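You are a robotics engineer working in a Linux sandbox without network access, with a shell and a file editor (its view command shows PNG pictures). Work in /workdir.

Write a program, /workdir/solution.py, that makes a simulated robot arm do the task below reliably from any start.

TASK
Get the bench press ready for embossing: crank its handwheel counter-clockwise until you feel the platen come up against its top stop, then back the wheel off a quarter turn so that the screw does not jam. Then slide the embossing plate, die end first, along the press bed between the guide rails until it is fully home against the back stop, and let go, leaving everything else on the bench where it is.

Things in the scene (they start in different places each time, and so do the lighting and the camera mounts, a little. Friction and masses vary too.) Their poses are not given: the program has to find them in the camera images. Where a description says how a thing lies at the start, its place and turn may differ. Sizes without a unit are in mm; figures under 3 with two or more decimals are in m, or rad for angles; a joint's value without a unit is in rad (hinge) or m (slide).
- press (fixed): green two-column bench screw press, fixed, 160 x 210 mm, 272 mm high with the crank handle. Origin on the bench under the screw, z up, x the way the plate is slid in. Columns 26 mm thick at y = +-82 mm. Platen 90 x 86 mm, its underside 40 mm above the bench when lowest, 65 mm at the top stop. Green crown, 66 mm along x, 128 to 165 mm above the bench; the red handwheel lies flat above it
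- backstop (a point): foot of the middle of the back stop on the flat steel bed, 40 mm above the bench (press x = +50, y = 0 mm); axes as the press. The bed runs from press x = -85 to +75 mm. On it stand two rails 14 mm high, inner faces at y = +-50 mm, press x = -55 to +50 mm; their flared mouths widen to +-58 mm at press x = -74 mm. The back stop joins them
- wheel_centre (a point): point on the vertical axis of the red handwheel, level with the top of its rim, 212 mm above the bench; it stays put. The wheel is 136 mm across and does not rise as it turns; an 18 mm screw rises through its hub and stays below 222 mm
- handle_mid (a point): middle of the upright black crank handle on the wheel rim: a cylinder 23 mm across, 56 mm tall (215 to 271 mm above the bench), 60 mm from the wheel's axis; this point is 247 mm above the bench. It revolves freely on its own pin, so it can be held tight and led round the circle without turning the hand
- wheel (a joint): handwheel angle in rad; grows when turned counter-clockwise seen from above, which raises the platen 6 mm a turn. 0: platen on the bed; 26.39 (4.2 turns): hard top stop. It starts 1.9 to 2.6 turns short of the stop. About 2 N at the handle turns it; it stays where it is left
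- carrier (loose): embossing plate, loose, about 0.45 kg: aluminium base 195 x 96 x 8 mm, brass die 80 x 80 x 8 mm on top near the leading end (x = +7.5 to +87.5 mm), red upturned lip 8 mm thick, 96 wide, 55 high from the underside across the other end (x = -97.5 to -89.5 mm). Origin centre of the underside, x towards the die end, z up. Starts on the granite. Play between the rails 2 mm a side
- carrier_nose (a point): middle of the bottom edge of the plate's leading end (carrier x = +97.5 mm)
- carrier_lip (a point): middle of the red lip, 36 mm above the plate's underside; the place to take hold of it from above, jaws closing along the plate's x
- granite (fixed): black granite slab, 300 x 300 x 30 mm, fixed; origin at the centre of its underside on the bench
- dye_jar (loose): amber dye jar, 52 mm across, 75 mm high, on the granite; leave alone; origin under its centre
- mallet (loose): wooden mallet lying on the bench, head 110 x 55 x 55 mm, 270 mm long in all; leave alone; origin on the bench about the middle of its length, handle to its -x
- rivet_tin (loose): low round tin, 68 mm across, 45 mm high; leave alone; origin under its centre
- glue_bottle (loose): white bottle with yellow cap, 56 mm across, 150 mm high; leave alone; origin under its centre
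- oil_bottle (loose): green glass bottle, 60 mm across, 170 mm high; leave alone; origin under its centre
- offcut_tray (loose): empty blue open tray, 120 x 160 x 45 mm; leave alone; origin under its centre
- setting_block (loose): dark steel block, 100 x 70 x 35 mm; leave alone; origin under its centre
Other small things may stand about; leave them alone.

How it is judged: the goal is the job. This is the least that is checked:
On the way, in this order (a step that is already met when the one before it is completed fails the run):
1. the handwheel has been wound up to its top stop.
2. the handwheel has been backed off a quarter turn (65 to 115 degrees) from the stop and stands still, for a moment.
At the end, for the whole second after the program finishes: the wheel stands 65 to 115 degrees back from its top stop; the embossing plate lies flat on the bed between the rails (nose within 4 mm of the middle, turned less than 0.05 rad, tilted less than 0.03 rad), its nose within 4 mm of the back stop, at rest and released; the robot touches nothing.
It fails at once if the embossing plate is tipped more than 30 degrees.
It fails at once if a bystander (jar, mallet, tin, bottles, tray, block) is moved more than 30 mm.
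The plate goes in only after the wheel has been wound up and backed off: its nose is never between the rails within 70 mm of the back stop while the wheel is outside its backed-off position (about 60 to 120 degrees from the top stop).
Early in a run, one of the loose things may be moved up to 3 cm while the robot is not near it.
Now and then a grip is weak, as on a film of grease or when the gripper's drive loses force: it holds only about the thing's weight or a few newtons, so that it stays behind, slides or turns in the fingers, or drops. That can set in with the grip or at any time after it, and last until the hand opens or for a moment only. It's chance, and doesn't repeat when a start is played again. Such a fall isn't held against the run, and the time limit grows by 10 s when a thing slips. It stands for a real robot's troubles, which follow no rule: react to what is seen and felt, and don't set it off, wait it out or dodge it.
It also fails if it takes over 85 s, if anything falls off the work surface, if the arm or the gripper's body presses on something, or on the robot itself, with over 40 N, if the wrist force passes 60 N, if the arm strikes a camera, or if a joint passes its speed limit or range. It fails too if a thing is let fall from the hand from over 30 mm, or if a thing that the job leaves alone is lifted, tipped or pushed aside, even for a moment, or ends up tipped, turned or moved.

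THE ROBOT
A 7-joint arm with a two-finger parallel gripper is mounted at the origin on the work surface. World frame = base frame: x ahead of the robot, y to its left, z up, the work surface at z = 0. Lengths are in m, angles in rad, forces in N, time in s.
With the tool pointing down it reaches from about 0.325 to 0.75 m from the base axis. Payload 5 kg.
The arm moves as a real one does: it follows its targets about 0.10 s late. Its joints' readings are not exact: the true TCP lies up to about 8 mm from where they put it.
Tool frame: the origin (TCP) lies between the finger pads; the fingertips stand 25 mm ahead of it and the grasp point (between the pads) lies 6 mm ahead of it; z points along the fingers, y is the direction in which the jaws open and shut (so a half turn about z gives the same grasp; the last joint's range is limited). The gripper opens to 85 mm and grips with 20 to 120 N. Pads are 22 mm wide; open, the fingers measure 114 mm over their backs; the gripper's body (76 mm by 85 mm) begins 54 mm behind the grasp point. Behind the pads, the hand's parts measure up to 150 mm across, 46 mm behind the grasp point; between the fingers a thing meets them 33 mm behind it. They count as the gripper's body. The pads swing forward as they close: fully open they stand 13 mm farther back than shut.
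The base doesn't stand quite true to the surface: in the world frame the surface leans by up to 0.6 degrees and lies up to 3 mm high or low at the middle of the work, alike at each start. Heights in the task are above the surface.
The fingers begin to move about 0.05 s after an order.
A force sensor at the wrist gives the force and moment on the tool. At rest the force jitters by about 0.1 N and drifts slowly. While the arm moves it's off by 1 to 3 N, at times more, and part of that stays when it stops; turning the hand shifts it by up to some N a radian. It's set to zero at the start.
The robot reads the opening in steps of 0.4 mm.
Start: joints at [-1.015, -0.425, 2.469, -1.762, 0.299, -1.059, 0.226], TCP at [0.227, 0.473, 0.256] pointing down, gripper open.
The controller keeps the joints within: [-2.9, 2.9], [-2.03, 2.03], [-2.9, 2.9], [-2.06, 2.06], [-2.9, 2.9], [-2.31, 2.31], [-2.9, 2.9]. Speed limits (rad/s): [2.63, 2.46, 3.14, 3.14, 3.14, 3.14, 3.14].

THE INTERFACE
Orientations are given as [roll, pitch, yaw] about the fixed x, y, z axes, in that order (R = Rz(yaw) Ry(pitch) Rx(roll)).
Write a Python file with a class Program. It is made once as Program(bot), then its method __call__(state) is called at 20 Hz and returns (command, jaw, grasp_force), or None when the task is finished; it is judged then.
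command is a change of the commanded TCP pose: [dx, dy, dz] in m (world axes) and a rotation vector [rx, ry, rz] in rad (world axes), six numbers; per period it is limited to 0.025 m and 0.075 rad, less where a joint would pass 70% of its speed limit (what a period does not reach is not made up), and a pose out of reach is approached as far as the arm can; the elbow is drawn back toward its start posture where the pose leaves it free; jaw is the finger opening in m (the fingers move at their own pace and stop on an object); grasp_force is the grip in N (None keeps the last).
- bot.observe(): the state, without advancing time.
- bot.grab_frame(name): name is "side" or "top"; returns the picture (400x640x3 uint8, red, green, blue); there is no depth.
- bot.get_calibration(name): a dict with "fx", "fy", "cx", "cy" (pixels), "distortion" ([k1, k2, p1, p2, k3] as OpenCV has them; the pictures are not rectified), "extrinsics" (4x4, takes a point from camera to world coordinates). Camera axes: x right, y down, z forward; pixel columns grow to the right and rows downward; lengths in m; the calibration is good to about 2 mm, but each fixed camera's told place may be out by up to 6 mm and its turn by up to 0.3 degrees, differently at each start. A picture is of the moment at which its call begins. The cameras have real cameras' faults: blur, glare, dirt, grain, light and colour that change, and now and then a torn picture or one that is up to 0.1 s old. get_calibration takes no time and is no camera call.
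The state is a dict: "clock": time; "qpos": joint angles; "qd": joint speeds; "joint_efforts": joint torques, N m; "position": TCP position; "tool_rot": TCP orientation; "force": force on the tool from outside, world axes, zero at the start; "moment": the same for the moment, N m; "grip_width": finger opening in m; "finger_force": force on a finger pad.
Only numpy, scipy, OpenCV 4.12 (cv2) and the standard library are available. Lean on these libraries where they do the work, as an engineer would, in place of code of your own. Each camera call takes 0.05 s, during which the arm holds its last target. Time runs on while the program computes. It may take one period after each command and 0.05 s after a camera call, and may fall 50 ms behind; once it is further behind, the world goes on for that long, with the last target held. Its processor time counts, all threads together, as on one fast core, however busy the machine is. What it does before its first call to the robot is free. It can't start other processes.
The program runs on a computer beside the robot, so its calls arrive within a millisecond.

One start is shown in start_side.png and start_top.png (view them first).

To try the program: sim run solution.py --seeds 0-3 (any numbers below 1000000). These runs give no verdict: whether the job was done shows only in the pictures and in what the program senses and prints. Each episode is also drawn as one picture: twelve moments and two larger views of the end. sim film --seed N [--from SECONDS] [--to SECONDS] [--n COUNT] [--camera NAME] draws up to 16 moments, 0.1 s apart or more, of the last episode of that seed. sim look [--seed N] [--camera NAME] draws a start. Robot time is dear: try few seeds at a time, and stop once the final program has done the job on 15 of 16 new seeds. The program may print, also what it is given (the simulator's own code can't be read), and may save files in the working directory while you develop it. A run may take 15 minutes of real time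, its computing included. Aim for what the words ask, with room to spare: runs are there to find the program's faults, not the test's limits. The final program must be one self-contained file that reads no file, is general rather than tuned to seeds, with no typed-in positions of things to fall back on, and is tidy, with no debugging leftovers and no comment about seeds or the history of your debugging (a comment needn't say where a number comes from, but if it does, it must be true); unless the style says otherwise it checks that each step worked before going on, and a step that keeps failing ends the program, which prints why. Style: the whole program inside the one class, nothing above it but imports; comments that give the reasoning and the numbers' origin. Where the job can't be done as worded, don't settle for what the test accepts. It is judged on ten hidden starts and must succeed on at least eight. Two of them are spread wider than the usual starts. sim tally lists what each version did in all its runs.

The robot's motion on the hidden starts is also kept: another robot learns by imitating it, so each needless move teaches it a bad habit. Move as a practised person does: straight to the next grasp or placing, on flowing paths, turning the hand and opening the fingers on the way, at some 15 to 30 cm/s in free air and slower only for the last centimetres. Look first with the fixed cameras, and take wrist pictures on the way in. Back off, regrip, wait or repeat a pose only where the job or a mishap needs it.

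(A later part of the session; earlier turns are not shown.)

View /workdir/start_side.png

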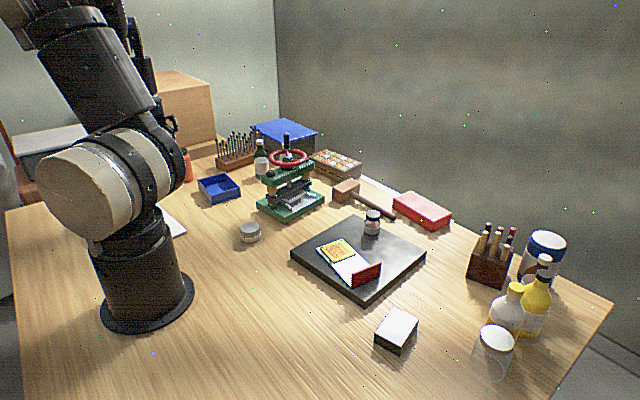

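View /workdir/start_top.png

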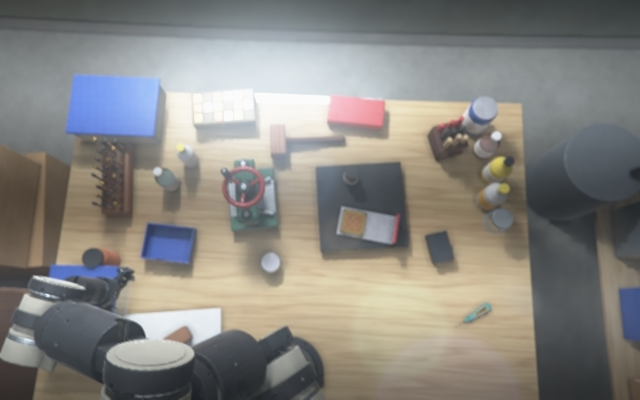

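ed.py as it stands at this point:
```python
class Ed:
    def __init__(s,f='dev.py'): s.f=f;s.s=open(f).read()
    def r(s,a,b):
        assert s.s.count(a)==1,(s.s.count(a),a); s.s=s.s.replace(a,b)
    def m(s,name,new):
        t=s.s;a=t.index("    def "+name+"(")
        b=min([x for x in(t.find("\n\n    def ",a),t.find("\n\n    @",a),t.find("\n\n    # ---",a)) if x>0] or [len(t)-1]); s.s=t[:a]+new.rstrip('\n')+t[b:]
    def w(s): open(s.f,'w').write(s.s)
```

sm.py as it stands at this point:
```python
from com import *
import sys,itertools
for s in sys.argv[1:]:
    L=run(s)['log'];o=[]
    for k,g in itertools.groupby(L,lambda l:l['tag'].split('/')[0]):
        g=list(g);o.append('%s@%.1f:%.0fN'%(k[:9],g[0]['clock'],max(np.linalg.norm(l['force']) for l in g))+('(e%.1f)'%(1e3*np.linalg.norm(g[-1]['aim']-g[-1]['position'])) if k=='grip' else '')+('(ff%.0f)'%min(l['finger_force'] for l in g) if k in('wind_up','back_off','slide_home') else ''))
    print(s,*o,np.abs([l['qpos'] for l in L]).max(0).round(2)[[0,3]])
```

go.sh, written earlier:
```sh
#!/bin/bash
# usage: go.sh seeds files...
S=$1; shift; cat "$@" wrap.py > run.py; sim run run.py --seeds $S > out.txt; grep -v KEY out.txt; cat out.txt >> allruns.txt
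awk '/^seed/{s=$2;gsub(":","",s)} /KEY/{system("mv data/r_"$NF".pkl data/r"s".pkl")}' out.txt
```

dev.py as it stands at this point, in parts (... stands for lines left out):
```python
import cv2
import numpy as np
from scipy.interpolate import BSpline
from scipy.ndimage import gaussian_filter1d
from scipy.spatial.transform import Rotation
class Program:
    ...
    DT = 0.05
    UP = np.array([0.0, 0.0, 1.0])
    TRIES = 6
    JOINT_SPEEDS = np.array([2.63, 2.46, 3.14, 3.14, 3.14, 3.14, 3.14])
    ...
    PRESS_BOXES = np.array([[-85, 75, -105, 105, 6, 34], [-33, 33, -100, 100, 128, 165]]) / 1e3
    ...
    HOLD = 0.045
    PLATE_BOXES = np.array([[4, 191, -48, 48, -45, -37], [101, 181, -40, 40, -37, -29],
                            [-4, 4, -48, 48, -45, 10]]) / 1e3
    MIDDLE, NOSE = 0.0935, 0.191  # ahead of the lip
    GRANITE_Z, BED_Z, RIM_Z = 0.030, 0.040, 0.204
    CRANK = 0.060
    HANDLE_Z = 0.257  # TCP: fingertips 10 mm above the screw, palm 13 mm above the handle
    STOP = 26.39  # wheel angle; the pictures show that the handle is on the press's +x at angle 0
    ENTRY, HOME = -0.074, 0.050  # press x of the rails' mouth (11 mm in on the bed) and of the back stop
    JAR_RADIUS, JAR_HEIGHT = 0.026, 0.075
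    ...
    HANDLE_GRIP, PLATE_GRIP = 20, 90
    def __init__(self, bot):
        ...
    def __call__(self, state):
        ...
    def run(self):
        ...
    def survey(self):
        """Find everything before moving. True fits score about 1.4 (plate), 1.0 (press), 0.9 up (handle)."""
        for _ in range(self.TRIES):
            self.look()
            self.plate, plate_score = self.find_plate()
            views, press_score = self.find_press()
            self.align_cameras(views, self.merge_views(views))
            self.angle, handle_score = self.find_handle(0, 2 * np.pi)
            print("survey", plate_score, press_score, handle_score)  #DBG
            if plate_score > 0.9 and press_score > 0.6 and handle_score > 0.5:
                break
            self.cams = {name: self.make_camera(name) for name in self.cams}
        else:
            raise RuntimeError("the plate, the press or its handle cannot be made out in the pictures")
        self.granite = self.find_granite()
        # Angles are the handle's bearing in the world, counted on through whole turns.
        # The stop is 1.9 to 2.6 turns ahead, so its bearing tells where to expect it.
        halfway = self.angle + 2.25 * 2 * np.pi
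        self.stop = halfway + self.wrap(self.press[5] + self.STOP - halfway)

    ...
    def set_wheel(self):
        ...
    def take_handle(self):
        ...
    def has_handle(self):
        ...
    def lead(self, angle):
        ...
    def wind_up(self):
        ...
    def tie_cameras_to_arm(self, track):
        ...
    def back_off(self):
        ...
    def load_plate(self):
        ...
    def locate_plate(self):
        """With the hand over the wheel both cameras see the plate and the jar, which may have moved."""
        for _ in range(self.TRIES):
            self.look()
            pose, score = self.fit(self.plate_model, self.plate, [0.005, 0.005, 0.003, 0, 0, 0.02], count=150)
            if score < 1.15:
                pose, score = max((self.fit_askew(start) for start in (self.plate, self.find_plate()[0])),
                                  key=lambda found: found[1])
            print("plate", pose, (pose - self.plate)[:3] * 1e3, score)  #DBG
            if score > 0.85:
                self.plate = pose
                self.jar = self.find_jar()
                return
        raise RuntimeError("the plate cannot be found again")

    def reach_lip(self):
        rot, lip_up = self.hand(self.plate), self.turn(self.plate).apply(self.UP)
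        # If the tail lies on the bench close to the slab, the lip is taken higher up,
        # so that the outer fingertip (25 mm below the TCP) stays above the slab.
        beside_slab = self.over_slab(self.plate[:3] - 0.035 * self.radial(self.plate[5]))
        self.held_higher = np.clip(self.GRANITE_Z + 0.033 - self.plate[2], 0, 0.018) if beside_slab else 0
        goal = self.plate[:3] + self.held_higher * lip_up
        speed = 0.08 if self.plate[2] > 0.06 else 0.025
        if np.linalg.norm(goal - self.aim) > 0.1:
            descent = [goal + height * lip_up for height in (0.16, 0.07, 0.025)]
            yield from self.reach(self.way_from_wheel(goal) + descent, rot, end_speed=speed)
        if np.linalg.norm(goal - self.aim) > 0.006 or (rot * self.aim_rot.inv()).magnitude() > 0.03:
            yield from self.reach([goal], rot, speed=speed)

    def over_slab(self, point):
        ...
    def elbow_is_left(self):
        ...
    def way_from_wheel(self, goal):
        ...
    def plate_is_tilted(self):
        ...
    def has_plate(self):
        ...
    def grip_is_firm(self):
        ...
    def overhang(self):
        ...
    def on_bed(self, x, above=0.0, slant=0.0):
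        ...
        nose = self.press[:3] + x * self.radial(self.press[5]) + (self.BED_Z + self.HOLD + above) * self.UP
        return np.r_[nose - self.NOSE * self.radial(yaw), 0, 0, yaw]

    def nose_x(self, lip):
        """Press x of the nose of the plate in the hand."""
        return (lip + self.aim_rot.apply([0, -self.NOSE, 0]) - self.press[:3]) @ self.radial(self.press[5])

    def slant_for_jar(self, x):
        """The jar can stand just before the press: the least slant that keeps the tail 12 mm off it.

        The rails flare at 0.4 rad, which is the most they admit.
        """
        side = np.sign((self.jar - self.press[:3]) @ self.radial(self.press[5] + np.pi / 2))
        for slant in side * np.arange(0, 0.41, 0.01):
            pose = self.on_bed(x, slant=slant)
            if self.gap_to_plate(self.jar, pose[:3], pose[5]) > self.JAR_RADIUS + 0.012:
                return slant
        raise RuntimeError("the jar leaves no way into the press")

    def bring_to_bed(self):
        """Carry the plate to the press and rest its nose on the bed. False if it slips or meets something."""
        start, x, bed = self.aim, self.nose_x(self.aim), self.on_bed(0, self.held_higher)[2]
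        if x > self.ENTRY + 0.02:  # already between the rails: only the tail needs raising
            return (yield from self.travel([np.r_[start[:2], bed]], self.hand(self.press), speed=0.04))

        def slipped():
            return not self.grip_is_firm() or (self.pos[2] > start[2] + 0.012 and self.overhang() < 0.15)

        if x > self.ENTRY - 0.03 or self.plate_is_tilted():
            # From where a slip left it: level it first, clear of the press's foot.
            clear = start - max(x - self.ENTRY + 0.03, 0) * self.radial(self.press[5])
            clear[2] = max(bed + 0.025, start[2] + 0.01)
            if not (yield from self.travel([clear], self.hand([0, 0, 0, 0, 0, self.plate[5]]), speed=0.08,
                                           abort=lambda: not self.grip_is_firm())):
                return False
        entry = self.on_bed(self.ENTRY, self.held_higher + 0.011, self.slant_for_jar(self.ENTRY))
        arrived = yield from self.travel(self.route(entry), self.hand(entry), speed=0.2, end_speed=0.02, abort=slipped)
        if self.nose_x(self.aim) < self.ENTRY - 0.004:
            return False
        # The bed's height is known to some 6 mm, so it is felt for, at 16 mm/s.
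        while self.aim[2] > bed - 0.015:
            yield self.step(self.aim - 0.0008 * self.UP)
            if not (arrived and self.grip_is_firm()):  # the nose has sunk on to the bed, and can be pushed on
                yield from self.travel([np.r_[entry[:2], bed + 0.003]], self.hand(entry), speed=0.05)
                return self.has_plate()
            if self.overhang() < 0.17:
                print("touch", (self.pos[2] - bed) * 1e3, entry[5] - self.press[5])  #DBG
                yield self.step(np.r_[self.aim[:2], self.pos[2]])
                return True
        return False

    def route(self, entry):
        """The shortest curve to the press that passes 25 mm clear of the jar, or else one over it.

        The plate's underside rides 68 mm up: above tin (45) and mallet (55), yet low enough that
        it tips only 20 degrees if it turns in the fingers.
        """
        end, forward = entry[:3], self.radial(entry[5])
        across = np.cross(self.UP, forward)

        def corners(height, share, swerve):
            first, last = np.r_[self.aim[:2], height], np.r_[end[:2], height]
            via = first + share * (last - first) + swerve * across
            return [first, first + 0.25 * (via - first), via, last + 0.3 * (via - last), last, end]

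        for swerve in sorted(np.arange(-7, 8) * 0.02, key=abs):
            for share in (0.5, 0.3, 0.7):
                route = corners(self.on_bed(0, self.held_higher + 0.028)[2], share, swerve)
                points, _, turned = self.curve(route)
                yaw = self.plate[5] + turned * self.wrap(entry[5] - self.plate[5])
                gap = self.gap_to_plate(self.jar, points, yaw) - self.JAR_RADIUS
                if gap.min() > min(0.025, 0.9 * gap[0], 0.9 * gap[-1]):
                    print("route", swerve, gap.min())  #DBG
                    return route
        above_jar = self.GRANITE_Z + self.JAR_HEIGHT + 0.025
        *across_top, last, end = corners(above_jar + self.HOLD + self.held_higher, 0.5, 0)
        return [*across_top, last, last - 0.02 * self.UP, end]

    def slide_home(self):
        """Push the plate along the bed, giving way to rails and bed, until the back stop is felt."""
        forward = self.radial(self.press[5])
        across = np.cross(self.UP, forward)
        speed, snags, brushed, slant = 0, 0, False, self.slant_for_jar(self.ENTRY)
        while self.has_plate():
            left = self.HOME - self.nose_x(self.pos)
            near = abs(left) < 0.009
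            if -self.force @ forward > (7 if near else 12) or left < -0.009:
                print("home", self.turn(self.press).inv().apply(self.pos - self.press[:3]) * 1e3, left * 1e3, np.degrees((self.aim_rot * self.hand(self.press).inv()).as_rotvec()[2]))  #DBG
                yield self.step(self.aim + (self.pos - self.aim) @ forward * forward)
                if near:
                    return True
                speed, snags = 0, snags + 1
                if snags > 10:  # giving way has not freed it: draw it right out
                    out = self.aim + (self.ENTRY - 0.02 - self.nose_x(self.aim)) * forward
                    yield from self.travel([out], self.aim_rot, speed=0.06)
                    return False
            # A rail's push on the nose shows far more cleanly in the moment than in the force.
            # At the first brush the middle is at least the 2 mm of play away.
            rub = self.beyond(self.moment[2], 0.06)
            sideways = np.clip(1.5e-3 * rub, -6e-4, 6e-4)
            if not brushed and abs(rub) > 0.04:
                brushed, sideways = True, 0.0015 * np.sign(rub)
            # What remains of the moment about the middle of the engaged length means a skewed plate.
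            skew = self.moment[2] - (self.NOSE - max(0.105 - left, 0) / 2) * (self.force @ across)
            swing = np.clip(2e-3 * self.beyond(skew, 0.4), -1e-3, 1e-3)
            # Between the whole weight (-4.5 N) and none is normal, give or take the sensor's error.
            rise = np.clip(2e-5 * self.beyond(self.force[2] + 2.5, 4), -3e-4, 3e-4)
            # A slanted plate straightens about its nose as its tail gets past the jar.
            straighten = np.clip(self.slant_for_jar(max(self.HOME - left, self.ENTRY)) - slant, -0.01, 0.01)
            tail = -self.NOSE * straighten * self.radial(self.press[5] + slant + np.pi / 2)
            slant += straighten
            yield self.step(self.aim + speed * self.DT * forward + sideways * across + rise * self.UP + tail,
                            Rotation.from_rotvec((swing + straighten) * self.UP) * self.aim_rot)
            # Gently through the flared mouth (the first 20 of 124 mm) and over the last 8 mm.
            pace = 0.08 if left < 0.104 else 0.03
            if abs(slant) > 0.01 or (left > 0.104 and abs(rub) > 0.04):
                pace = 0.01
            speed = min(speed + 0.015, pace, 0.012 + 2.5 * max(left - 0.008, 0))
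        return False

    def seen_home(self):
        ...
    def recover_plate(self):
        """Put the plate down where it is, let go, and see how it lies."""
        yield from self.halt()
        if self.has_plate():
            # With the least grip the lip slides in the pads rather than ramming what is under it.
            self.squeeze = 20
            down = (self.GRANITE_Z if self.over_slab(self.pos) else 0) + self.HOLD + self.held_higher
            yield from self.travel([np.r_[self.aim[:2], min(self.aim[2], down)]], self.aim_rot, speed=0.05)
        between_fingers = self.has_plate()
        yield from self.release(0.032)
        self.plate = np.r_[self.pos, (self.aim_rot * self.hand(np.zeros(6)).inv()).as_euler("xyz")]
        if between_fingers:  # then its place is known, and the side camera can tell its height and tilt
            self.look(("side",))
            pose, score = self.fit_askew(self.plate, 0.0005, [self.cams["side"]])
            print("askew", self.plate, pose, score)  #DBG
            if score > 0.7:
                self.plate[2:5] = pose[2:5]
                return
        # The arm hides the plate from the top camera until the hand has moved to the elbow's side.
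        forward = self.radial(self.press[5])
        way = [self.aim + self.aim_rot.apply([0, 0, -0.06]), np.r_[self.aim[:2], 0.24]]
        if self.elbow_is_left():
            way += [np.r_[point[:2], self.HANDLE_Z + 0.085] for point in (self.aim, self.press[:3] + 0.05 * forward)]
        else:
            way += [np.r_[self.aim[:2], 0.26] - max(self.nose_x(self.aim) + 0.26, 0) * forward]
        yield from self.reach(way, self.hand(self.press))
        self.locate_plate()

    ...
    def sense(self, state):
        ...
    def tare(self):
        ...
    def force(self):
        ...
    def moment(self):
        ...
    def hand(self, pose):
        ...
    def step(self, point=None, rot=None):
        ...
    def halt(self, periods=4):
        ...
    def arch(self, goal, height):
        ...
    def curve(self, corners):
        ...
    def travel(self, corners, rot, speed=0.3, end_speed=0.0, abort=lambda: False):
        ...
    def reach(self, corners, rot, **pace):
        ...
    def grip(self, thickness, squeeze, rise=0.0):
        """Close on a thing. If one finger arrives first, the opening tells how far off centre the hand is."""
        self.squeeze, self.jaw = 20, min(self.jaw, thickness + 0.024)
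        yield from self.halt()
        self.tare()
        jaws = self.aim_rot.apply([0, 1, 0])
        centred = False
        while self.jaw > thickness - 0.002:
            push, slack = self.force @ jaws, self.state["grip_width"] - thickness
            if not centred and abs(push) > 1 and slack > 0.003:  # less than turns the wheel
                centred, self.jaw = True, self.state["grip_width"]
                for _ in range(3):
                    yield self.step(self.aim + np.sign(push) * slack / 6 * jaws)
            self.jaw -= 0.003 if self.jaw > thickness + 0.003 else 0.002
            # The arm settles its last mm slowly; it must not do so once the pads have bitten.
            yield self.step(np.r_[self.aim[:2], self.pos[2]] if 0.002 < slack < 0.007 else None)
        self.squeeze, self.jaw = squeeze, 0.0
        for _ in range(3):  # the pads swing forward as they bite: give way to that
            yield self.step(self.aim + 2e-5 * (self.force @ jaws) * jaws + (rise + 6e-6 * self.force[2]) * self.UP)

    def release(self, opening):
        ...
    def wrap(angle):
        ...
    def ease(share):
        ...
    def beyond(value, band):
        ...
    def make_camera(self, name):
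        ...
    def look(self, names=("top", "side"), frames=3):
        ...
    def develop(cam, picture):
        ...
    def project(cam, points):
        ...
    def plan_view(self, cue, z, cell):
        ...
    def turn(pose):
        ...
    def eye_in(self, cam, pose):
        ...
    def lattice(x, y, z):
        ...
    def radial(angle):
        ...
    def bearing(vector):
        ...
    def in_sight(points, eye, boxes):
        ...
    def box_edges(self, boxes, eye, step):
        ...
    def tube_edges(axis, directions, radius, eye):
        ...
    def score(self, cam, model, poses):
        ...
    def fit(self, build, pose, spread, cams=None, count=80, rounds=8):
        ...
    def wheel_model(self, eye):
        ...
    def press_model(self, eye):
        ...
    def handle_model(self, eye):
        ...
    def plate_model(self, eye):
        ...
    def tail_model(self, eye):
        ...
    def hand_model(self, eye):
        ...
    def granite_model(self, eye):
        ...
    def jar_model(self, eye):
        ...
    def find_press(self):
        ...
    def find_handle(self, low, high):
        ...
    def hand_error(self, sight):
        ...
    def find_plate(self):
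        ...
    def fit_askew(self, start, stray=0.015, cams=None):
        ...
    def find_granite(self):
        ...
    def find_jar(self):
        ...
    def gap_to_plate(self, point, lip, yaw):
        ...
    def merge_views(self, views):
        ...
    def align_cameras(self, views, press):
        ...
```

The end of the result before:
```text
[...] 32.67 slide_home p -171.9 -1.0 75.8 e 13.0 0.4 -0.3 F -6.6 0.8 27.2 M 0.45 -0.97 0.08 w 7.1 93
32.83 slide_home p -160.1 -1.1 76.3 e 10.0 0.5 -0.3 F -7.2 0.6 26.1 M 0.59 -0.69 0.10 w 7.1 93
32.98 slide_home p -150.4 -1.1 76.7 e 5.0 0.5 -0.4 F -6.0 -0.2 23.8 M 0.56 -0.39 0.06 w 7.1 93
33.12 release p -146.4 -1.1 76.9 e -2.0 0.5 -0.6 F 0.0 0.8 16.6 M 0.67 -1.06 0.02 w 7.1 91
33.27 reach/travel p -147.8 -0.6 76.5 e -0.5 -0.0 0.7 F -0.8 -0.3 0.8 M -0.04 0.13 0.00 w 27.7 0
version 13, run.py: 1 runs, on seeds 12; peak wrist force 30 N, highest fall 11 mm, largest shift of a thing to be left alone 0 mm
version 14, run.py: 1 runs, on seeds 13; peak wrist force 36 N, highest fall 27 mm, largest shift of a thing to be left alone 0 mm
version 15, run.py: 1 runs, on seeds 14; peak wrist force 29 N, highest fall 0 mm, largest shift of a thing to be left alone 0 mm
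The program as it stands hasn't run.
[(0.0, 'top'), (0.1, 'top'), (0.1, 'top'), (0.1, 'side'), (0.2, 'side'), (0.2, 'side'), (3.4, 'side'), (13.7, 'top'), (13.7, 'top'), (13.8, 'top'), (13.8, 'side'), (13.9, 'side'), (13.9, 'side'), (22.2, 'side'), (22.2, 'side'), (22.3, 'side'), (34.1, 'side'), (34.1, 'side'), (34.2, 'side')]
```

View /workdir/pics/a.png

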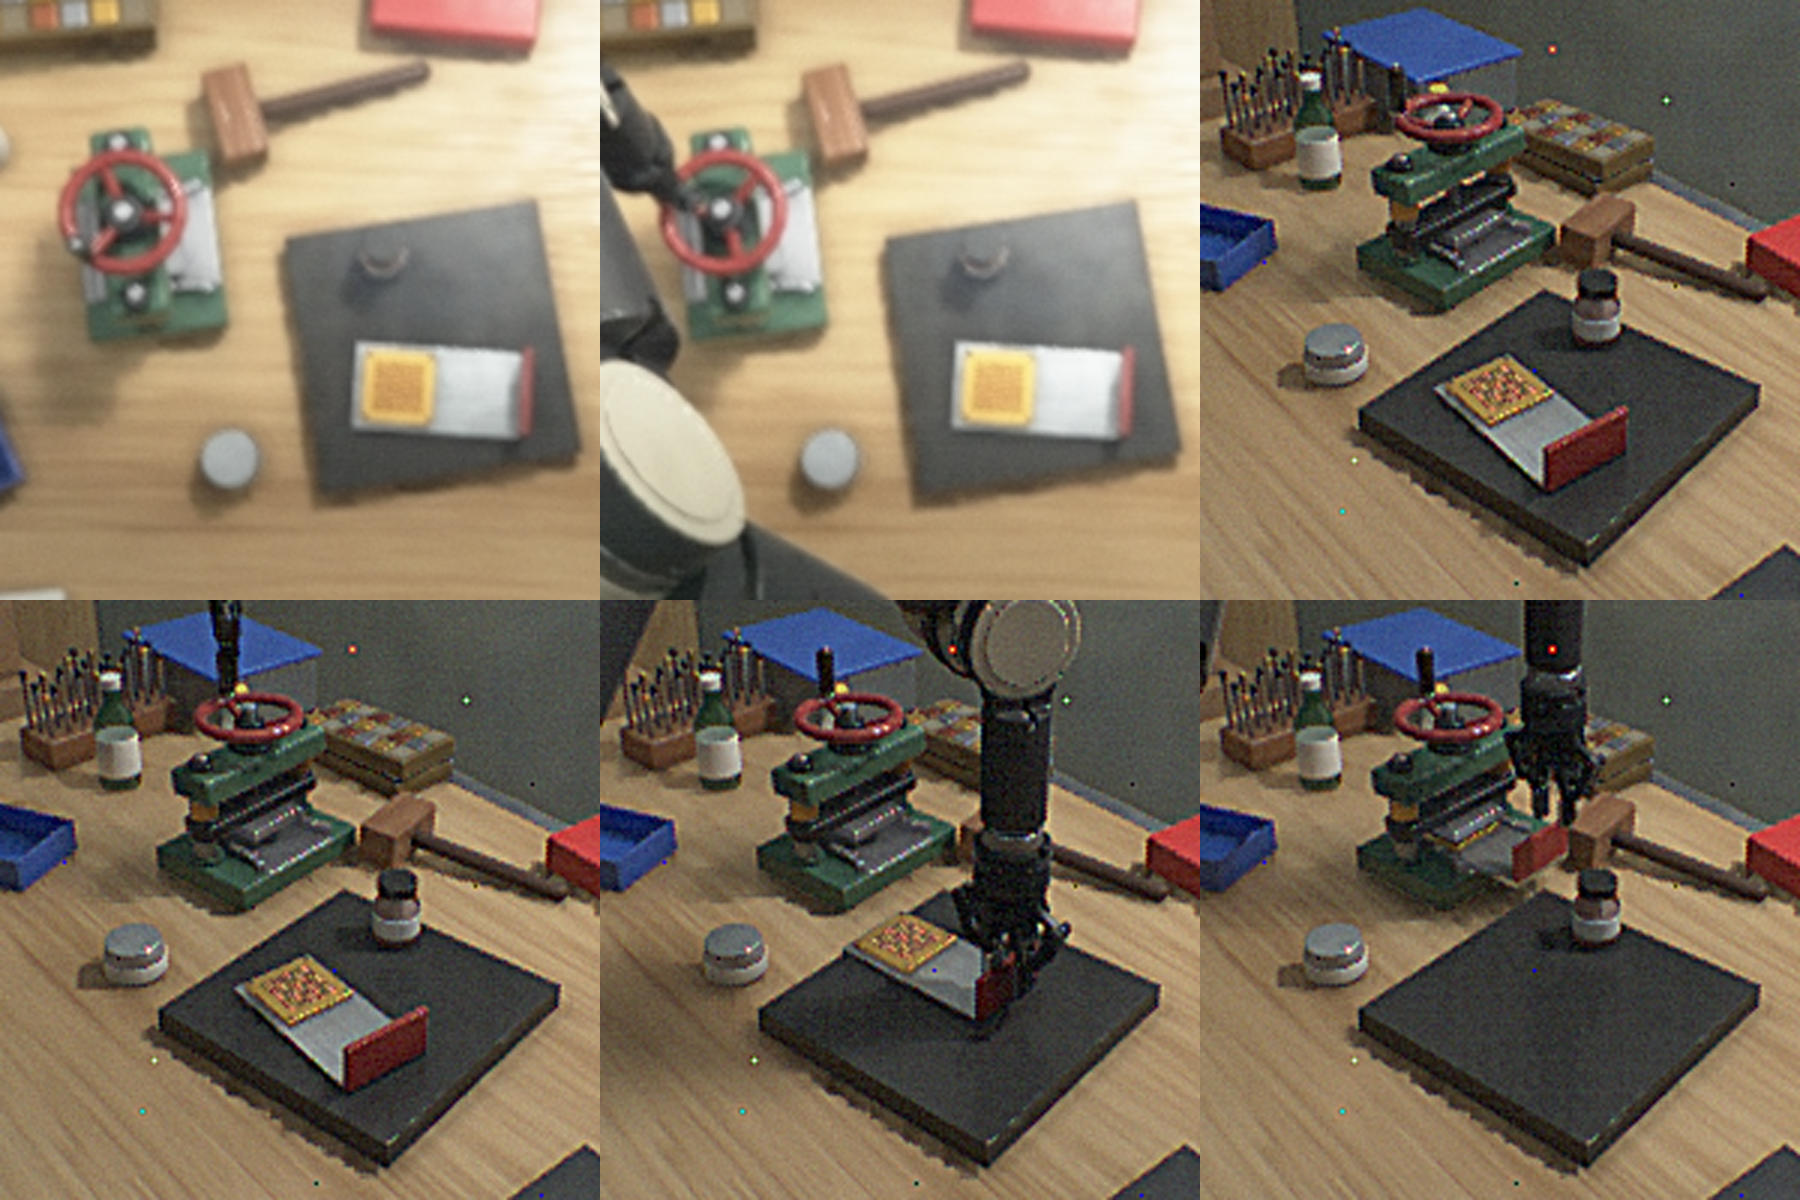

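```bash
cd /workdir; export OMP_NUM_THREADS=1; python3 - <<'E'
from ed import Ed
e=Ed()
e.r('''        # If the tail lies on the bench close''','''        if not self.plate_is_tilted() and self.over_slab(self.plate[:3] + self.MIDDLE * self.radial(self.plate[5])):
            self.plate[2] = self.GRANITE_Z + self.HOLD  # better known than the cameras can tell it
        # If the tail lies on the bench close''')
e.r('''        yield from self.halt()
        self.tare()
''','''        yield from self.halt()
        for _ in range(10):  # a fingertip resting on something would spoil the zero
            if self.state["force"][2] > 4:
                yield self.step(self.aim + 0.001 * self.UP)
        self.tare()
''')
e.r("if -self.force @ forward > (7 if near else 12) or left < -0.009:","resistance = -self.force @ forward\n            if not near:\n                friction += 0.2 * (resistance - friction)\n            if resistance > (friction + 6 if near else 12) or left < -0.009:")
e.r("        speed, snags, brushed, slant = 0, 0, False, self.slant_for_jar(self.ENTRY)\n","        slant = (self.aim_rot * self.hand(self.press).inv()).as_rotvec()[2]\n        speed, friction, snags, brushed = 0, 0, 0, False\n")
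e.r("            straighten = np.clip(self.slant_for_jar(max(self.HOME - left, self.ENTRY)) - slant, -0.01, 0.01)\n","            less = slant - np.clip(slant, -0.01, 0.01) * np.linspace(1, 0, 4)\n            straighten = self.best_slant(self.HOME - left, less)[0] - slant\n")
e.m('slant_for_jar','''    def best_slant(self, x, slants):
        """Of these slants the least that keeps the tail 12 mm off the jar (0.1 rad must gain 2 mm), and its gap."""
        poses = np.array([self.on_bed(x, slant=slant) for slant in slants])
        gaps = self.gap_to_plate(self.jar, poses[:, :3], poses[:, 5]) - self.JAR_RADIUS
        best = np.argmax(np.minimum(gaps, 0.012) - 0.02 * np.abs(slants) + 4 * np.minimum(gaps - 0.008, 0))
        return slants[best], gaps[best]

    def entry_pose(self):
        """Where the nose is lowered on to the bed, from 11 mm above it.

        The jar can stand just before the press. Then the plate goes in slanted (by up to the
        0.4 rad of the rails' flare), and if that is not enough it is lowered farther in.
        """
        for x in self.ENTRY + np.array([0, 0.007, 0.014]):
            slant, gap = self.best_slant(x, np.arange(-35, 36) / 100)
            if gap > 0.007:
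                return self.on_bed(x, self.held_higher + 0.011, slant)
        raise RuntimeError("the jar leaves no way into the press")
''')
e.r("(by up to the\n        0.4 rad","(within the\n        0.4 rad")
e.r("entry = self.on_bed(self.ENTRY, self.held_higher + 0.011, self.slant_for_jar(self.ENTRY))","entry = self.entry_pose()")
e.r("np.arange(-7, 8) * 0.02","np.arange(-9, 10) * 0.02");e.r("(0.5, 0.3, 0.7):","(0.5, 0.3, 0.7, 0.99):")
e.r("plate_score > 0.9 and","plate_score > 0.6 and");e.r("if score > 0.85:","if score > 0.7:")
e.r('''    def route(self, entry):
        """The shortest curve to the press that passes 25 mm clear of the jar, or else one over it.
''','''    def route(self, entry):
        """The most direct curve to the press that passes the jar (by 25 mm if there is room), or else one over it.
''')
e.w()
E
cat > geo.py <<'E'
import re,numpy as np,time,collections
ns={};exec(re.sub(r'.*#DBG\n','',open('dev.py').read()),ns);P=ns['Program']
rng=np.random.default_rng(0);u=rng.uniform
for w in(1,1.4):
  C=collections.Counter();T=[]
  for i in range(1500):
    p=P.__new__(P);p.held_higher=0;p.press=np.array([.56+w*u(-.04,.04),.2+w*u(-.08,.08),0,0,0,1.57+w*u(-.25,.25)])
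    g=np.array([.53+w*u(-.08,.08),-.25+w*u(-.06,.06),0]);a=w*u(-.25,.25);loc=lambda x,y:g+x*p.radial(a)+y*p.radial(a+1.57)
    p.jar=loc(u(.095,.115),u(-.1,.1));y=1.57+w*u(-.3,.3);p.plate=np.r_[loc(u(-.08,-.04),u(-.04,.04))-.0935*p.radial(y)+.075*p.UP,0,0,y];p.aim=p.plate[:3]
    t=time.time()
    try:en=p.entry_pose()
    except RuntimeError:C['none']+=1;continue
    r=p.route(en);T.append(time.time()-t);C[('over' if r[0][2]>.15 else 'round',int(abs(en[5]-p.press[5])*10+.99))]+=1
  print(sorted(C.items(),key=str),np.max(T))
E
python3 geo.py; echo "FAULTS=[('bring_to_bed',14,80,.0076)]" > f.py; sed -i 's/VERIFY=0/VERIFY=1/' wrap.py; ./go.sh 14 dev.py inj.py f.py;  python3 sm.py 14; sed -i 's/VERIFY=1/VERIFY=0/' wrap.py; sim tally | tail -2; grep -v '#DBG' dev.py > solution.py; sed -n 1,470p solution.py
```

```text
[('none', 2), (('over', 0), 5), (('over', 1), 1), (('over', 2), 1), (('over', 4), 1), (('round', 0), 1467), (('round', 1), 8), (('round', 2), 5), (('round', 3), 5), (('round', 4), 5)] 0.026902437210083008
[('none', 10), (('over', 0), 18), (('over', 1), 4), (('over', 2), 6), (('over', 3), 4), (('over', 4), 6), (('round', 0), 1425), (('round', 1), 9), (('round', 2), 6), (('round', 3), 8), (('round', 4), 4)] 0.02893686294555664
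seed 14: stopped at 21.47 s: the force at the wrist passed 60 N (21.47 s, 0.16 s of it while the program computed)
  peaks (forces smoothed over 0.04 s; joint_speed as a share of its limit): {'wrist_N': 60.66, 'joint_speed': 0.31}
  printed:
    survey 1.393 1.048 1.259
    hand [-3.4    2.107  0.   ] 0.996
    axis0 [  3.386  -2.129 257.216]
    stop -1.476 13.018
    felt [ 3.578 -2.168]
    plate [ 0.426 -0.278  0.07   0.     0.     1.528] [ 4.28  -4.031 -5.388] 1.38
    INJECT bring_to_bed 18.958
    The plate slipped or stuck: taking hold again.
seed 14 drawn, picture: /workdir/pics/film_37_14.png
1 run
14 take_hand@0.0:7N wind_up@4.7:29N(ff20) back_off@12.0:29N(ff21) @13.6:7N reach_lip@13.7:10N grip@17.5:3N(e1.1) bring_to_@18.3:6N recover_p@19.1:67N [2.87 1.94]
version 16, run.py: 1 runs, on seeds 14; peak wrist force 61 N, highest fall 0 mm, largest shift of a thing to be left alone 0 mm
The program as it stands hasn't run.
import cv2
import numpy as np
from scipy.interpolate import BSpline
from scipy.ndimage import gaussian_filter1d
from scipy.spatial.transform import Rotation


class Program:
    """Wind the press up to its stop, back it off a quarter turn, and slide the embossing plate home.

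    Things are found by fitting their outlines to both cameras. Cameras and arm may each be out by
    several mm, so the wheel's axis, as felt while cranking, ties the cameras to the arm, and the
    last millimetres are done by feel. The job is a generator that yields one command a period.
    """

    DT = 0.05
    UP = np.array([0.0, 0.0, 1.0])
    TRIES = 6
    JOINT_SPEEDS = np.array([2.63, 2.46, 3.14, 3.14, 3.14, 3.14, 3.14])

    # Sizes are the task's. Boxes are (x0, x1, y0, y1, z0, z1) in the thing's own frame.
    # The press's foot and crown; the foot's heights and the crown's length were fitted to pictures.
    PRESS_BOXES = np.array([[-85, 75, -105, 105, 6, 34], [-33, 33, -100, 100, 128, 165]]) / 1e3
    # The plate's base, die and lip. Its origin here is where the TCP holds it: in the lip, 45 mm up,
    # which leaves the fingertips 12 mm above the base.
    HOLD = 0.045
    PLATE_BOXES = np.array([[4, 191, -48, 48, -45, -37], [101, 181, -40, 40, -37, -29],
                            [-4, 4, -48, 48, -45, 10]]) / 1e3
    MIDDLE, NOSE = 0.0935, 0.191  # ahead of the lip
    GRANITE_Z, BED_Z, RIM_Z = 0.030, 0.040, 0.204
    CRANK = 0.060
    HANDLE_Z = 0.257  # TCP: fingertips 10 mm above the screw, palm 13 mm above the handle
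    STOP = 26.39  # wheel angle; the pictures show that the handle is on the press's +x at angle 0
    ENTRY, HOME = -0.074, 0.050  # press x of the rails' mouth (11 mm in on the bed) and of the back stop
    JAR_RADIUS, JAR_HEIGHT = 0.026, 0.075

    # A light grip lets the pads slide along the rigid handle before the wrist is overloaded.
    # The plate hangs from one end (0.4 N m) and needs a firm one.
    HANDLE_GRIP, PLATE_GRIP = 20, 90

    def __init__(self, bot):
        self.bot = bot
        self.rng = np.random.default_rng(0)
        self.cams = {name: self.make_camera(name) for name in ("top", "side")}
        self.sense(bot.observe())
        self.aim, self.aim_rot = self.pos, Rotation.from_euler("xyz", self.state["tool_rot"])
        self.jaw, self.squeeze, self.speed = 0.07, self.HANDLE_GRIP, 0.0
        self.trail = [self.aim] * 3
        self.tare()
        self.job = self.run()

    def __call__(self, state):
        self.sense(state)
        try:
            return next(self.job, None)
        except RuntimeError as why:
            print("Stopped:", why)
            return None

    # ------------------------------------------------------------------ the job

    def run(self):
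        self.survey()
        yield from self.set_wheel()
        yield from self.load_plate()
        print("Done: the wheel is backed off and the plate is home.")

    def survey(self):
        """Find everything before moving. True fits score about 1.4 (plate), 1.0 (press), 0.9 up (handle)."""
        for _ in range(self.TRIES):
            self.look()
            self.plate, plate_score = self.find_plate()
            views, press_score = self.find_press()
            self.align_cameras(views, self.merge_views(views))
            self.angle, handle_score = self.find_handle(0, 2 * np.pi)
            if plate_score > 0.6 and press_score > 0.6 and handle_score > 0.5:
                break
            self.cams = {name: self.make_camera(name) for name in self.cams}
        else:
            raise RuntimeError("the plate, the press or its handle cannot be made out in the pictures")
        self.granite = self.find_granite()
        # Angles are the handle's bearing in the world, counted on through whole turns.
        # The stop is 1.9 to 2.6 turns ahead, so its bearing tells where to expect it.
        halfway = self.angle + 2.25 * 2 * np.pi
        self.stop = halfway + self.wrap(self.press[5] + self.STOP - halfway)

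    # ------------------------------------------------------------------ the wheel

    def set_wheel(self):
        wound = False
        for _ in range(self.TRIES):
            if (yield from self.take_handle()):
                wound = wound or (yield from self.wind_up())
                if wound and (yield from self.back_off()):
                    self.jaw = 0.05
                    yield self.step()
                    return
            print("The handle slipped or stuck: taking hold again.")
            yield from self.release(0.07)
            yield from self.reach([self.aim + 0.09 * self.UP], self.aim_rot)
            self.look()
            self.angle, score = self.find_handle(self.angle - 2, self.angle + 0.5)
            if score < 0.3:
                raise RuntimeError("the handle cannot be found again")
        raise RuntimeError("the wheel could not be wound up and backed off")

    def take_handle(self):
        """Come down over the handle, jaws along the side camera's line of sight, and grip it.

        Closing finds the handle along the jaws. Across them the pads are only 22 mm wide, and that
        is the direction in which this camera then sees, on the way down, where the hand really is.
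        """
        goal = self.press[:3] + self.CRANK * self.radial(self.angle) + self.HANDLE_Z * self.UP
        sight = self.bearing(goal - self.cams["side"]["eye"])
        rot = self.hand([0, 0, 0, 0, 0, sight])
        self.jaw = 0.062
        yield from self.reach(self.arch(goal + 0.025 * self.UP, goal[2] + 0.085), rot, end_speed=0.09)
        goal -= self.hand_error(sight)
        yield from self.reach([goal + 0.008 * self.UP, goal], rot)
        yield from self.grip(0.023, self.HANDLE_GRIP)
        self.axis = self.aim - self.CRANK * self.radial(self.angle)
        self.radius, self.slope = self.CRANK, np.zeros(3)
        return self.has_handle()

    def has_handle(self):
        return 0.019 < self.state["grip_width"] < 0.027

    def lead(self, angle):
        """One period of leading the handle round. The circle's centre, radius and lean yield to the load.

        The held handle is as stiff as about 8 N/mm sideways and 50 N/mm upright; with the arm's
        lag an upright gain of 0.03 mm/N a period oscillates, so about a quarter of that is used.
        """
        out = self.radial(self.bearing(self.pos - self.axis))
        chord = self.CRANK * (self.radial(angle) - self.radial(self.angle))
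        outward, upward = self.force @ out, self.force[2]
        self.slope += 0.015 * upward * chord
        self.radius += 0.8e-5 * outward
        self.axis = self.axis + 2.7e-5 * outward * out + (0.8e-5 * upward + self.slope @ chord) * self.UP
        self.angle = angle
        return self.step(self.axis + self.radius * self.radial(angle) + 0.6e-5 * upward * self.UP)

    def wind_up(self):
        """Crank until the stop is felt, creeping over the last 5 degrees before where it is expected."""
        rate, track, limit = 0, [], self.stop + 2 * np.pi
        while self.has_handle():
            if self.angle > self.stop + 0.5:  # not there: it can only be at the same bearing a turn later
                self.stop += 2 * np.pi
                if self.angle > limit:
                    raise RuntimeError("the wheel turns on and on without meeting its stop")
            ahead = self.stop - self.angle
            reached = self.angle + self.wrap(self.bearing(self.pos - self.axis) - self.angle)
            drag = -self.force @ self.radial(reached + np.pi / 2)
            # Turning takes 2 to 4 N at a creep, with jolts of some 10 N at full speed.
            if drag > (9 if ahead < 0.12 else 20):
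                if abs(self.wrap(ahead)) > 0.5:
                    yield self.lead(reached)
                    return False
                self.stop = self.angle = reached
                self.tie_cameras_to_arm(np.array(track))
                return True
            track.append(self.pos[:2])
            # Brisk changes of pace make the arm bob, which loads the handle.
            rate = min(rate + 2.5 * self.DT, 2.2, np.sqrt(0.2 ** 2 + 2 * 1.6 * max(ahead - 0.08, 0)))
            yield self.lead(self.angle + rate * self.DT)
        return False

    def tie_cameras_to_arm(self, track):
        """The middle of the circle that the hand has run is the press's place in the arm's own measure."""
        if len(track) > 60:  # a whole turn or so
            centre = np.linalg.lstsq(np.c_[2 * track, np.ones(len(track))], (track ** 2).sum(1))[0][:2]
            self.align_cameras([self.press] * 2, np.r_[centre, self.press[2:]])

    def back_off(self):
        """A quarter turn back. While the handle is between the 22 mm pads it is within 11 degrees of the hand."""
        start, end = self.angle, self.stop - np.pi / 2
        for share in self.ease(np.arange(1, 33) / 30):  # the last two periods let the arm catch up
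            yield self.lead(start + share * (end - start))
            if not self.has_handle():
                return False
        return abs(self.wrap(self.bearing(self.pos - self.axis) - end)) < np.radians(10)

    # ------------------------------------------------------------------ the plate

    def load_plate(self):
        self.locate_plate()
        level_zero = None
        for _ in range(self.TRIES):
            yield from self.reach_lip()
            yield from self.grip(0.008, self.PLATE_GRIP, rise=0.0005)
            # Tilting the hand shifts the sensor's zero, and the plate is carried level.
            if level_zero is None or not self.plate_is_tilted():
                level_zero = self.zero
            self.zero = level_zero
            if self.has_plate() and (yield from self.bring_to_bed()) and (yield from self.slide_home()):
                yield from self.release(0.03)
                yield from self.reach([self.aim + 0.04 * self.UP,
                                       self.aim + 0.07 * self.UP - 0.015 * self.radial(self.press[5])], self.aim_rot)
                if self.seen_home():
                    return
                print("The plate is not lying home: taking hold again.")
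            else:
                print("The plate slipped or stuck: taking hold again.")
                yield from self.recover_plate()
        raise RuntimeError("the plate could not be brought home")

    def locate_plate(self):
        """With the hand over the wheel both cameras see the plate and the jar, which may have moved."""
        for _ in range(self.TRIES):
            self.look()
            pose, score = self.fit(self.plate_model, self.plate, [0.005, 0.005, 0.003, 0, 0, 0.02], count=150)
            if score < 1.15:
                pose, score = max((self.fit_askew(start) for start in (self.plate, self.find_plate()[0])),
                                  key=lambda found: found[1])
            if score > 0.7:
                self.plate = pose
                self.jar = self.find_jar()
                return
        raise RuntimeError("the plate cannot be found again")

    def reach_lip(self):
        rot, lip_up = self.hand(self.plate), self.turn(self.plate).apply(self.UP)
        if not self.plate_is_tilted() and self.over_slab(self.plate[:3] + self.MIDDLE * self.radial(self.plate[5])):
            self.plate[2] = self.GRANITE_Z + self.HOLD  # better known than the cameras can tell it
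        # If the tail lies on the bench close to the slab, the lip is taken higher up,
        # so that the outer fingertip (25 mm below the TCP) stays above the slab.
        beside_slab = self.over_slab(self.plate[:3] - 0.035 * self.radial(self.plate[5]))
        self.held_higher = np.clip(self.GRANITE_Z + 0.033 - self.plate[2], 0, 0.018) if beside_slab else 0
        goal = self.plate[:3] + self.held_higher * lip_up
        speed = 0.08 if self.plate[2] > 0.06 else 0.025
        if np.linalg.norm(goal - self.aim) > 0.1:
            descent = [goal + height * lip_up for height in (0.16, 0.07, 0.025)]
            yield from self.reach(self.way_from_wheel(goal) + descent, rot, end_speed=speed)
        if np.linalg.norm(goal - self.aim) > 0.006 or (rot * self.aim_rot.inv()).magnitude() > 0.03:
            yield from self.reach([goal], rot, speed=speed)

    def over_slab(self, point):
        return np.abs(self.turn(self.granite).inv().apply(point - self.granite[:3])[:2]).max() < 0.15

    def elbow_is_left(self):
        return self.state["qpos"][1] < 0

    def way_from_wheel(self, goal):
        """Corners that lift the hand off the handle (271 mm) and lead it towards the goal.

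        The arm starts with its elbow on the left. In that posture joint 1 reaches its limit over the
        slab, the elbow stays above (0.42, 0), and the forearm reaches 0.37 m from there (link lengths
        from the joint readings). To go farther the hand swings in on a 0.43 m arc, 0.39 m high: the
        upper arm passes through upright and the elbow comes out on the right, with joint 1 free.
        """
        if np.linalg.norm((self.aim - self.press[:3])[:2]) > 0.1:
            return []
        over = np.r_[self.aim[:2], max(self.aim[2], self.HANDLE_Z + 0.068)]
        if self.elbow_is_left() and np.hypot(goal[0] - 0.42, goal[1]) > 0.335:
            onward = list(0.43 * self.radial(np.radians([14, -8, -30])) + 0.39 * self.UP)
        else:
            onward = [np.r_[(0.75 * goal + 0.25 * over)[:2], over[2]]]
        return [over, over + 0.2 * (onward[0] - over), *onward]

    def plate_is_tilted(self):
        return np.abs(self.plate[3:5]).max() > 0.05

    def has_plate(self):
        return 0.0045 < self.state["grip_width"] < 0.012

    def grip_is_firm(self):
        return self.has_plate() and self.state["finger_force"] > 0.75 * self.squeeze

    def overhang(self):
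        """The plate's nose-down moment on the hand: 0.4 N m in the air, less once the nose rests on something."""
        return self.moment @ self.aim_rot.apply([-1, 0, 0])

    def on_bed(self, x, above=0.0, slant=0.0):
        """The plate's pose with its nose on the bed's centre line at press x, turned by slant about the nose."""
        yaw = self.press[5] + slant
        nose = self.press[:3] + x * self.radial(self.press[5]) + (self.BED_Z + self.HOLD + above) * self.UP
        return np.r_[nose - self.NOSE * self.radial(yaw), 0, 0, yaw]

    def nose_x(self, lip):
        """Press x of the nose of the plate in the hand."""
        return (lip + self.aim_rot.apply([0, -self.NOSE, 0]) - self.press[:3]) @ self.radial(self.press[5])

    def best_slant(self, x, slants):
        """Of these slants the least that keeps the tail 12 mm off the jar (0.1 rad must gain 2 mm), and its gap."""
        poses = np.array([self.on_bed(x, slant=slant) for slant in slants])
        gaps = self.gap_to_plate(self.jar, poses[:, :3], poses[:, 5]) - self.JAR_RADIUS
        best = np.argmax(np.minimum(gaps, 0.012) - 0.02 * np.abs(slants) + 4 * np.minimum(gaps - 0.008, 0))
        return slants[best], gaps[best]

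    def entry_pose(self):
        """Where the nose is lowered on to the bed, from 11 mm above it.

        The jar can stand just before the press. Then the plate goes in slanted (within the
        0.4 rad of the rails' flare), and if that is not enough it is lowered farther in.
        """
        for x in self.ENTRY + np.array([0, 0.007, 0.014]):
            slant, gap = self.best_slant(x, np.arange(-35, 36) / 100)
            if gap > 0.007:
                return self.on_bed(x, self.held_higher + 0.011, slant)
        raise RuntimeError("the jar leaves no way into the press")

    def bring_to_bed(self):
        """Carry the plate to the press and rest its nose on the bed. False if it slips or meets something."""
        start, x, bed = self.aim, self.nose_x(self.aim), self.on_bed(0, self.held_higher)[2]
        if x > self.ENTRY + 0.02:  # already between the rails: only the tail needs raising
            return (yield from self.travel([np.r_[start[:2], bed]], self.hand(self.press), speed=0.04))

        def slipped():
            return not self.grip_is_firm() or (self.pos[2] > start[2] + 0.012 and self.overhang() < 0.15)

        if x > self.ENTRY - 0.03 or self.plate_is_tilted():
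            # From where a slip left it: level it first, clear of the press's foot.
            clear = start - max(x - self.ENTRY + 0.03, 0) * self.radial(self.press[5])
            clear[2] = max(bed + 0.025, start[2] + 0.01)
            if not (yield from self.travel([clear], self.hand([0, 0, 0, 0, 0, self.plate[5]]), speed=0.08,
                                           abort=lambda: not self.grip_is_firm())):
                return False
        entry = self.entry_pose()
        arrived = yield from self.travel(self.route(entry), self.hand(entry), speed=0.2, end_speed=0.02, abort=slipped)
        if self.nose_x(self.aim) < self.ENTRY - 0.004:
            return False
        # The bed's height is known to some 6 mm, so it is felt for, at 16 mm/s.
        while self.aim[2] > bed - 0.015:
            yield self.step(self.aim - 0.0008 * self.UP)
            if not (arrived and self.grip_is_firm()):  # the nose has sunk on to the bed, and can be pushed on
                yield from self.travel([np.r_[entry[:2], bed + 0.003]], self.hand(entry), speed=0.05)
                return self.has_plate()
            if self.overhang() < 0.17:
                yield self.step(np.r_[self.aim[:2], self.pos[2]])
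                return True
        return False

    def route(self, entry):
        """The most direct curve to the press that passes the jar (by 25 mm if there is room), or else one over it.

        The plate's underside rides 68 mm up: above tin (45) and mallet (55), yet low enough that
        it tips only 20 degrees if it turns in the fingers.
        """
        end, forward = entry[:3], self.radial(entry[5])
        across = np.cross(self.UP, forward)

        def corners(height, share, swerve):
            first, last = np.r_[self.aim[:2], height], np.r_[end[:2], height]
            via = first + share * (last - first) + swerve * across
            return [first, first + 0.25 * (via - first), via, last + 0.3 * (via - last), last, end]

        for swerve in sorted(np.arange(-9, 10) * 0.02, key=abs):
            for share in (0.5, 0.3, 0.7, 0.99):
                route = corners(self.on_bed(0, self.held_higher + 0.028)[2], share, swerve)
                points, _, turned = self.curve(route)
                yaw = self.plate[5] + turned * self.wrap(entry[5] - self.plate[5])
                gap = self.gap_to_plate(self.jar, points, yaw) - self.JAR_RADIUS
                if gap.min() > min(0.025, 0.9 * gap[0], 0.9 * gap[-1]):
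                    return route
        above_jar = self.GRANITE_Z + self.JAR_HEIGHT + 0.025
        *across_top, last, end = corners(above_jar + self.HOLD + self.held_higher, 0.5, 0)
        return [*across_top, last, last - 0.02 * self.UP, end]

    def slide_home(self):
        """Push the plate along the bed, giving way to rails and bed, until the back stop is felt."""
        forward = self.radial(self.press[5])
        across = np.cross(self.UP, forward)
        slant = (self.aim_rot * self.hand(self.press).inv()).as_rotvec()[2]
        speed, friction, snags, brushed = 0, 0, 0, False
        while self.has_plate():
            left = self.HOME - self.nose_x(self.pos)
            near = abs(left) < 0.009
            resistance = -self.force @ forward
            if not near:
                friction += 0.2 * (resistance - friction)
            if resistance > (friction + 6 if near else 12) or left < -0.009:
                yield self.step(self.aim + (self.pos - self.aim) @ forward * forward)
                if near:
                    return True
                speed, snags = 0, snags + 1
                if snags > 10:  # giving way has not freed it: draw it right out
                    out = self.aim + (self.ENTRY - 0.02 - self.nose_x(self.aim)) * forward
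                    yield from self.travel([out], self.aim_rot, speed=0.06)
                    return False
            # A rail's push on the nose shows far more cleanly in the moment than in the force.
            # At the first brush the middle is at least the 2 mm of play away.
            rub = self.beyond(self.moment[2], 0.06)
            sideways = np.clip(1.5e-3 * rub, -6e-4, 6e-4)
            if not brushed and abs(rub) > 0.04:
                brushed, sideways = True, 0.0015 * np.sign(rub)
            # What remains of the moment about the middle of the engaged length means a skewed plate.
            skew = self.moment[2] - (self.NOSE - max(0.105 - left, 0) / 2) * (self.force @ across)
            swing = np.clip(2e-3 * self.beyond(skew, 0.4), -1e-3, 1e-3)
            # Between the whole weight (-4.5 N) and none is normal, give or take the sensor's error.
            rise = np.clip(2e-5 * self.beyond(self.force[2] + 2.5, 4), -3e-4, 3e-4)
            # A slanted plate straightens about its nose as its tail gets past the jar.
            less = slant - np.clip(slant, -0.01, 0.01) * np.linspace(1, 0, 4)
            straighten = self.best_slant(self.HOME - left, less)[0] - slant
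            tail = -self.NOSE * straighten * self.radial(self.press[5] + slant + np.pi / 2)
            slant += straighten
            yield self.step(self.aim + speed * self.DT * forward + sideways * across + rise * self.UP + tail,
                            Rotation.from_rotvec((swing + straighten) * self.UP) * self.aim_rot)
            # Gently through the flared mouth (the first 20 of 124 mm) and over the last 8 mm.
            pace = 0.08 if left < 0.104 else 0.03
            if abs(slant) > 0.01 or (left > 0.104 and abs(rub) > 0.04):
                pace = 0.01
            speed = min(speed + 0.015, pace, 0.012 + 2.5 * max(left - 0.008, 0))
        return False

    def seen_home(self):
        """Check that the plate stayed where it was felt to be; one camera can tell to some 7 mm."""
        self.look(("side",))
        home = self.on_bed(self.HOME)
        self.plate, score = self.fit(self.tail_model, home, [0.004, 0.004, 0, 0, 0, 0], [self.cams["side"]])
        return score > 0.4 and np.linalg.norm((self.plate - home)[:2]) < 0.013

    def recover_plate(self):
        """Put the plate down where it is, let go, and see how it lies."""
        yield from self.halt()
        if self.has_plate():
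            # With the least grip the lip slides in the pads rather than ramming what is under it.
            self.squeeze = 20
            down = (self.GRANITE_Z if self.over_slab(self.pos) else 0) + self.HOLD + self.held_higher
            yield from self.travel([np.r_[self.aim[:2], min(self.aim[2], down)]], self.aim_rot, speed=0.05)
        between_fingers = self.has_plate()
        yield from self.release(0.032)
        self.plate = np.r_[self.pos, (self.aim_rot * self.hand(np.zeros(6)).inv()).as_euler("xyz")]
        if between_fingers:  # then its place is known, and the side camera can tell its height and tilt
            self.look(("side",))
            pose, score = self.fit_askew(self.plate, 0.0005, [self.cams["side"]])
            if score > 0.7:
                self.plate[2:5] = pose[2:5]
                return
        # The arm hides the plate from the top camera until the hand has moved to the elbow's side.
        forward = self.radial(self.press[5])
        way = [self.aim + self.aim_rot.apply([0, 0, -0.06]), np.r_[self.aim[:2], 0.24]]
        if self.elbow_is_left():
            way += [np.r_[point[:2], self.HANDLE_Z + 0.085] for point in (self.aim, self.press[:3] + 0.05 * forward)]
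        else:
            way += [np.r_[self.aim[:2], 0.26] - max(self.nose_x(self.aim) + 0.26, 0) * forward]
        yield from self.reach(way, self.hand(self.press))
        self.locate_plate()

    # ------------------------------------------------------------------ moving and feeling

    def sense(self, state):
        self.state, self.pos = state, np.array(state["position"])

    def tare(self):
        """The wrist sensor drifts with every move, so it is zeroed anew just before each grip."""
        self.zero = self.state

    @property
    def force(self):
        return np.subtract(self.state["force"], self.zero["force"])

    @property
    def moment(self):
        return np.subtract(self.state["moment"], self.zero["moment"])

    def hand(self, pose):
        """The hand pointing down on a thing at that pose, jaws closing along the thing's x."""
        return self.turn(pose) * Rotation.from_euler("xyz", [np.pi, 0, -np.pi / 2])

    def step(self, point=None, rot=None):
        """The command that moves the target to the given pose (by default it stays)."""
        point = self.aim if point is None else point
        rot = self.aim_rot if rot is None else rot
        command = np.r_[point - self.aim, (rot * self.aim_rot.inv()).as_rotvec()]
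        self.aim, self.aim_rot, self.speed = point, rot, np.linalg.norm(command[:3]) / self.DT
        self.trail = self.trail[1:] + [point]
        return command, self.jaw, self.squeeze

    def halt(self, periods=4):
        for _ in range(periods):
```

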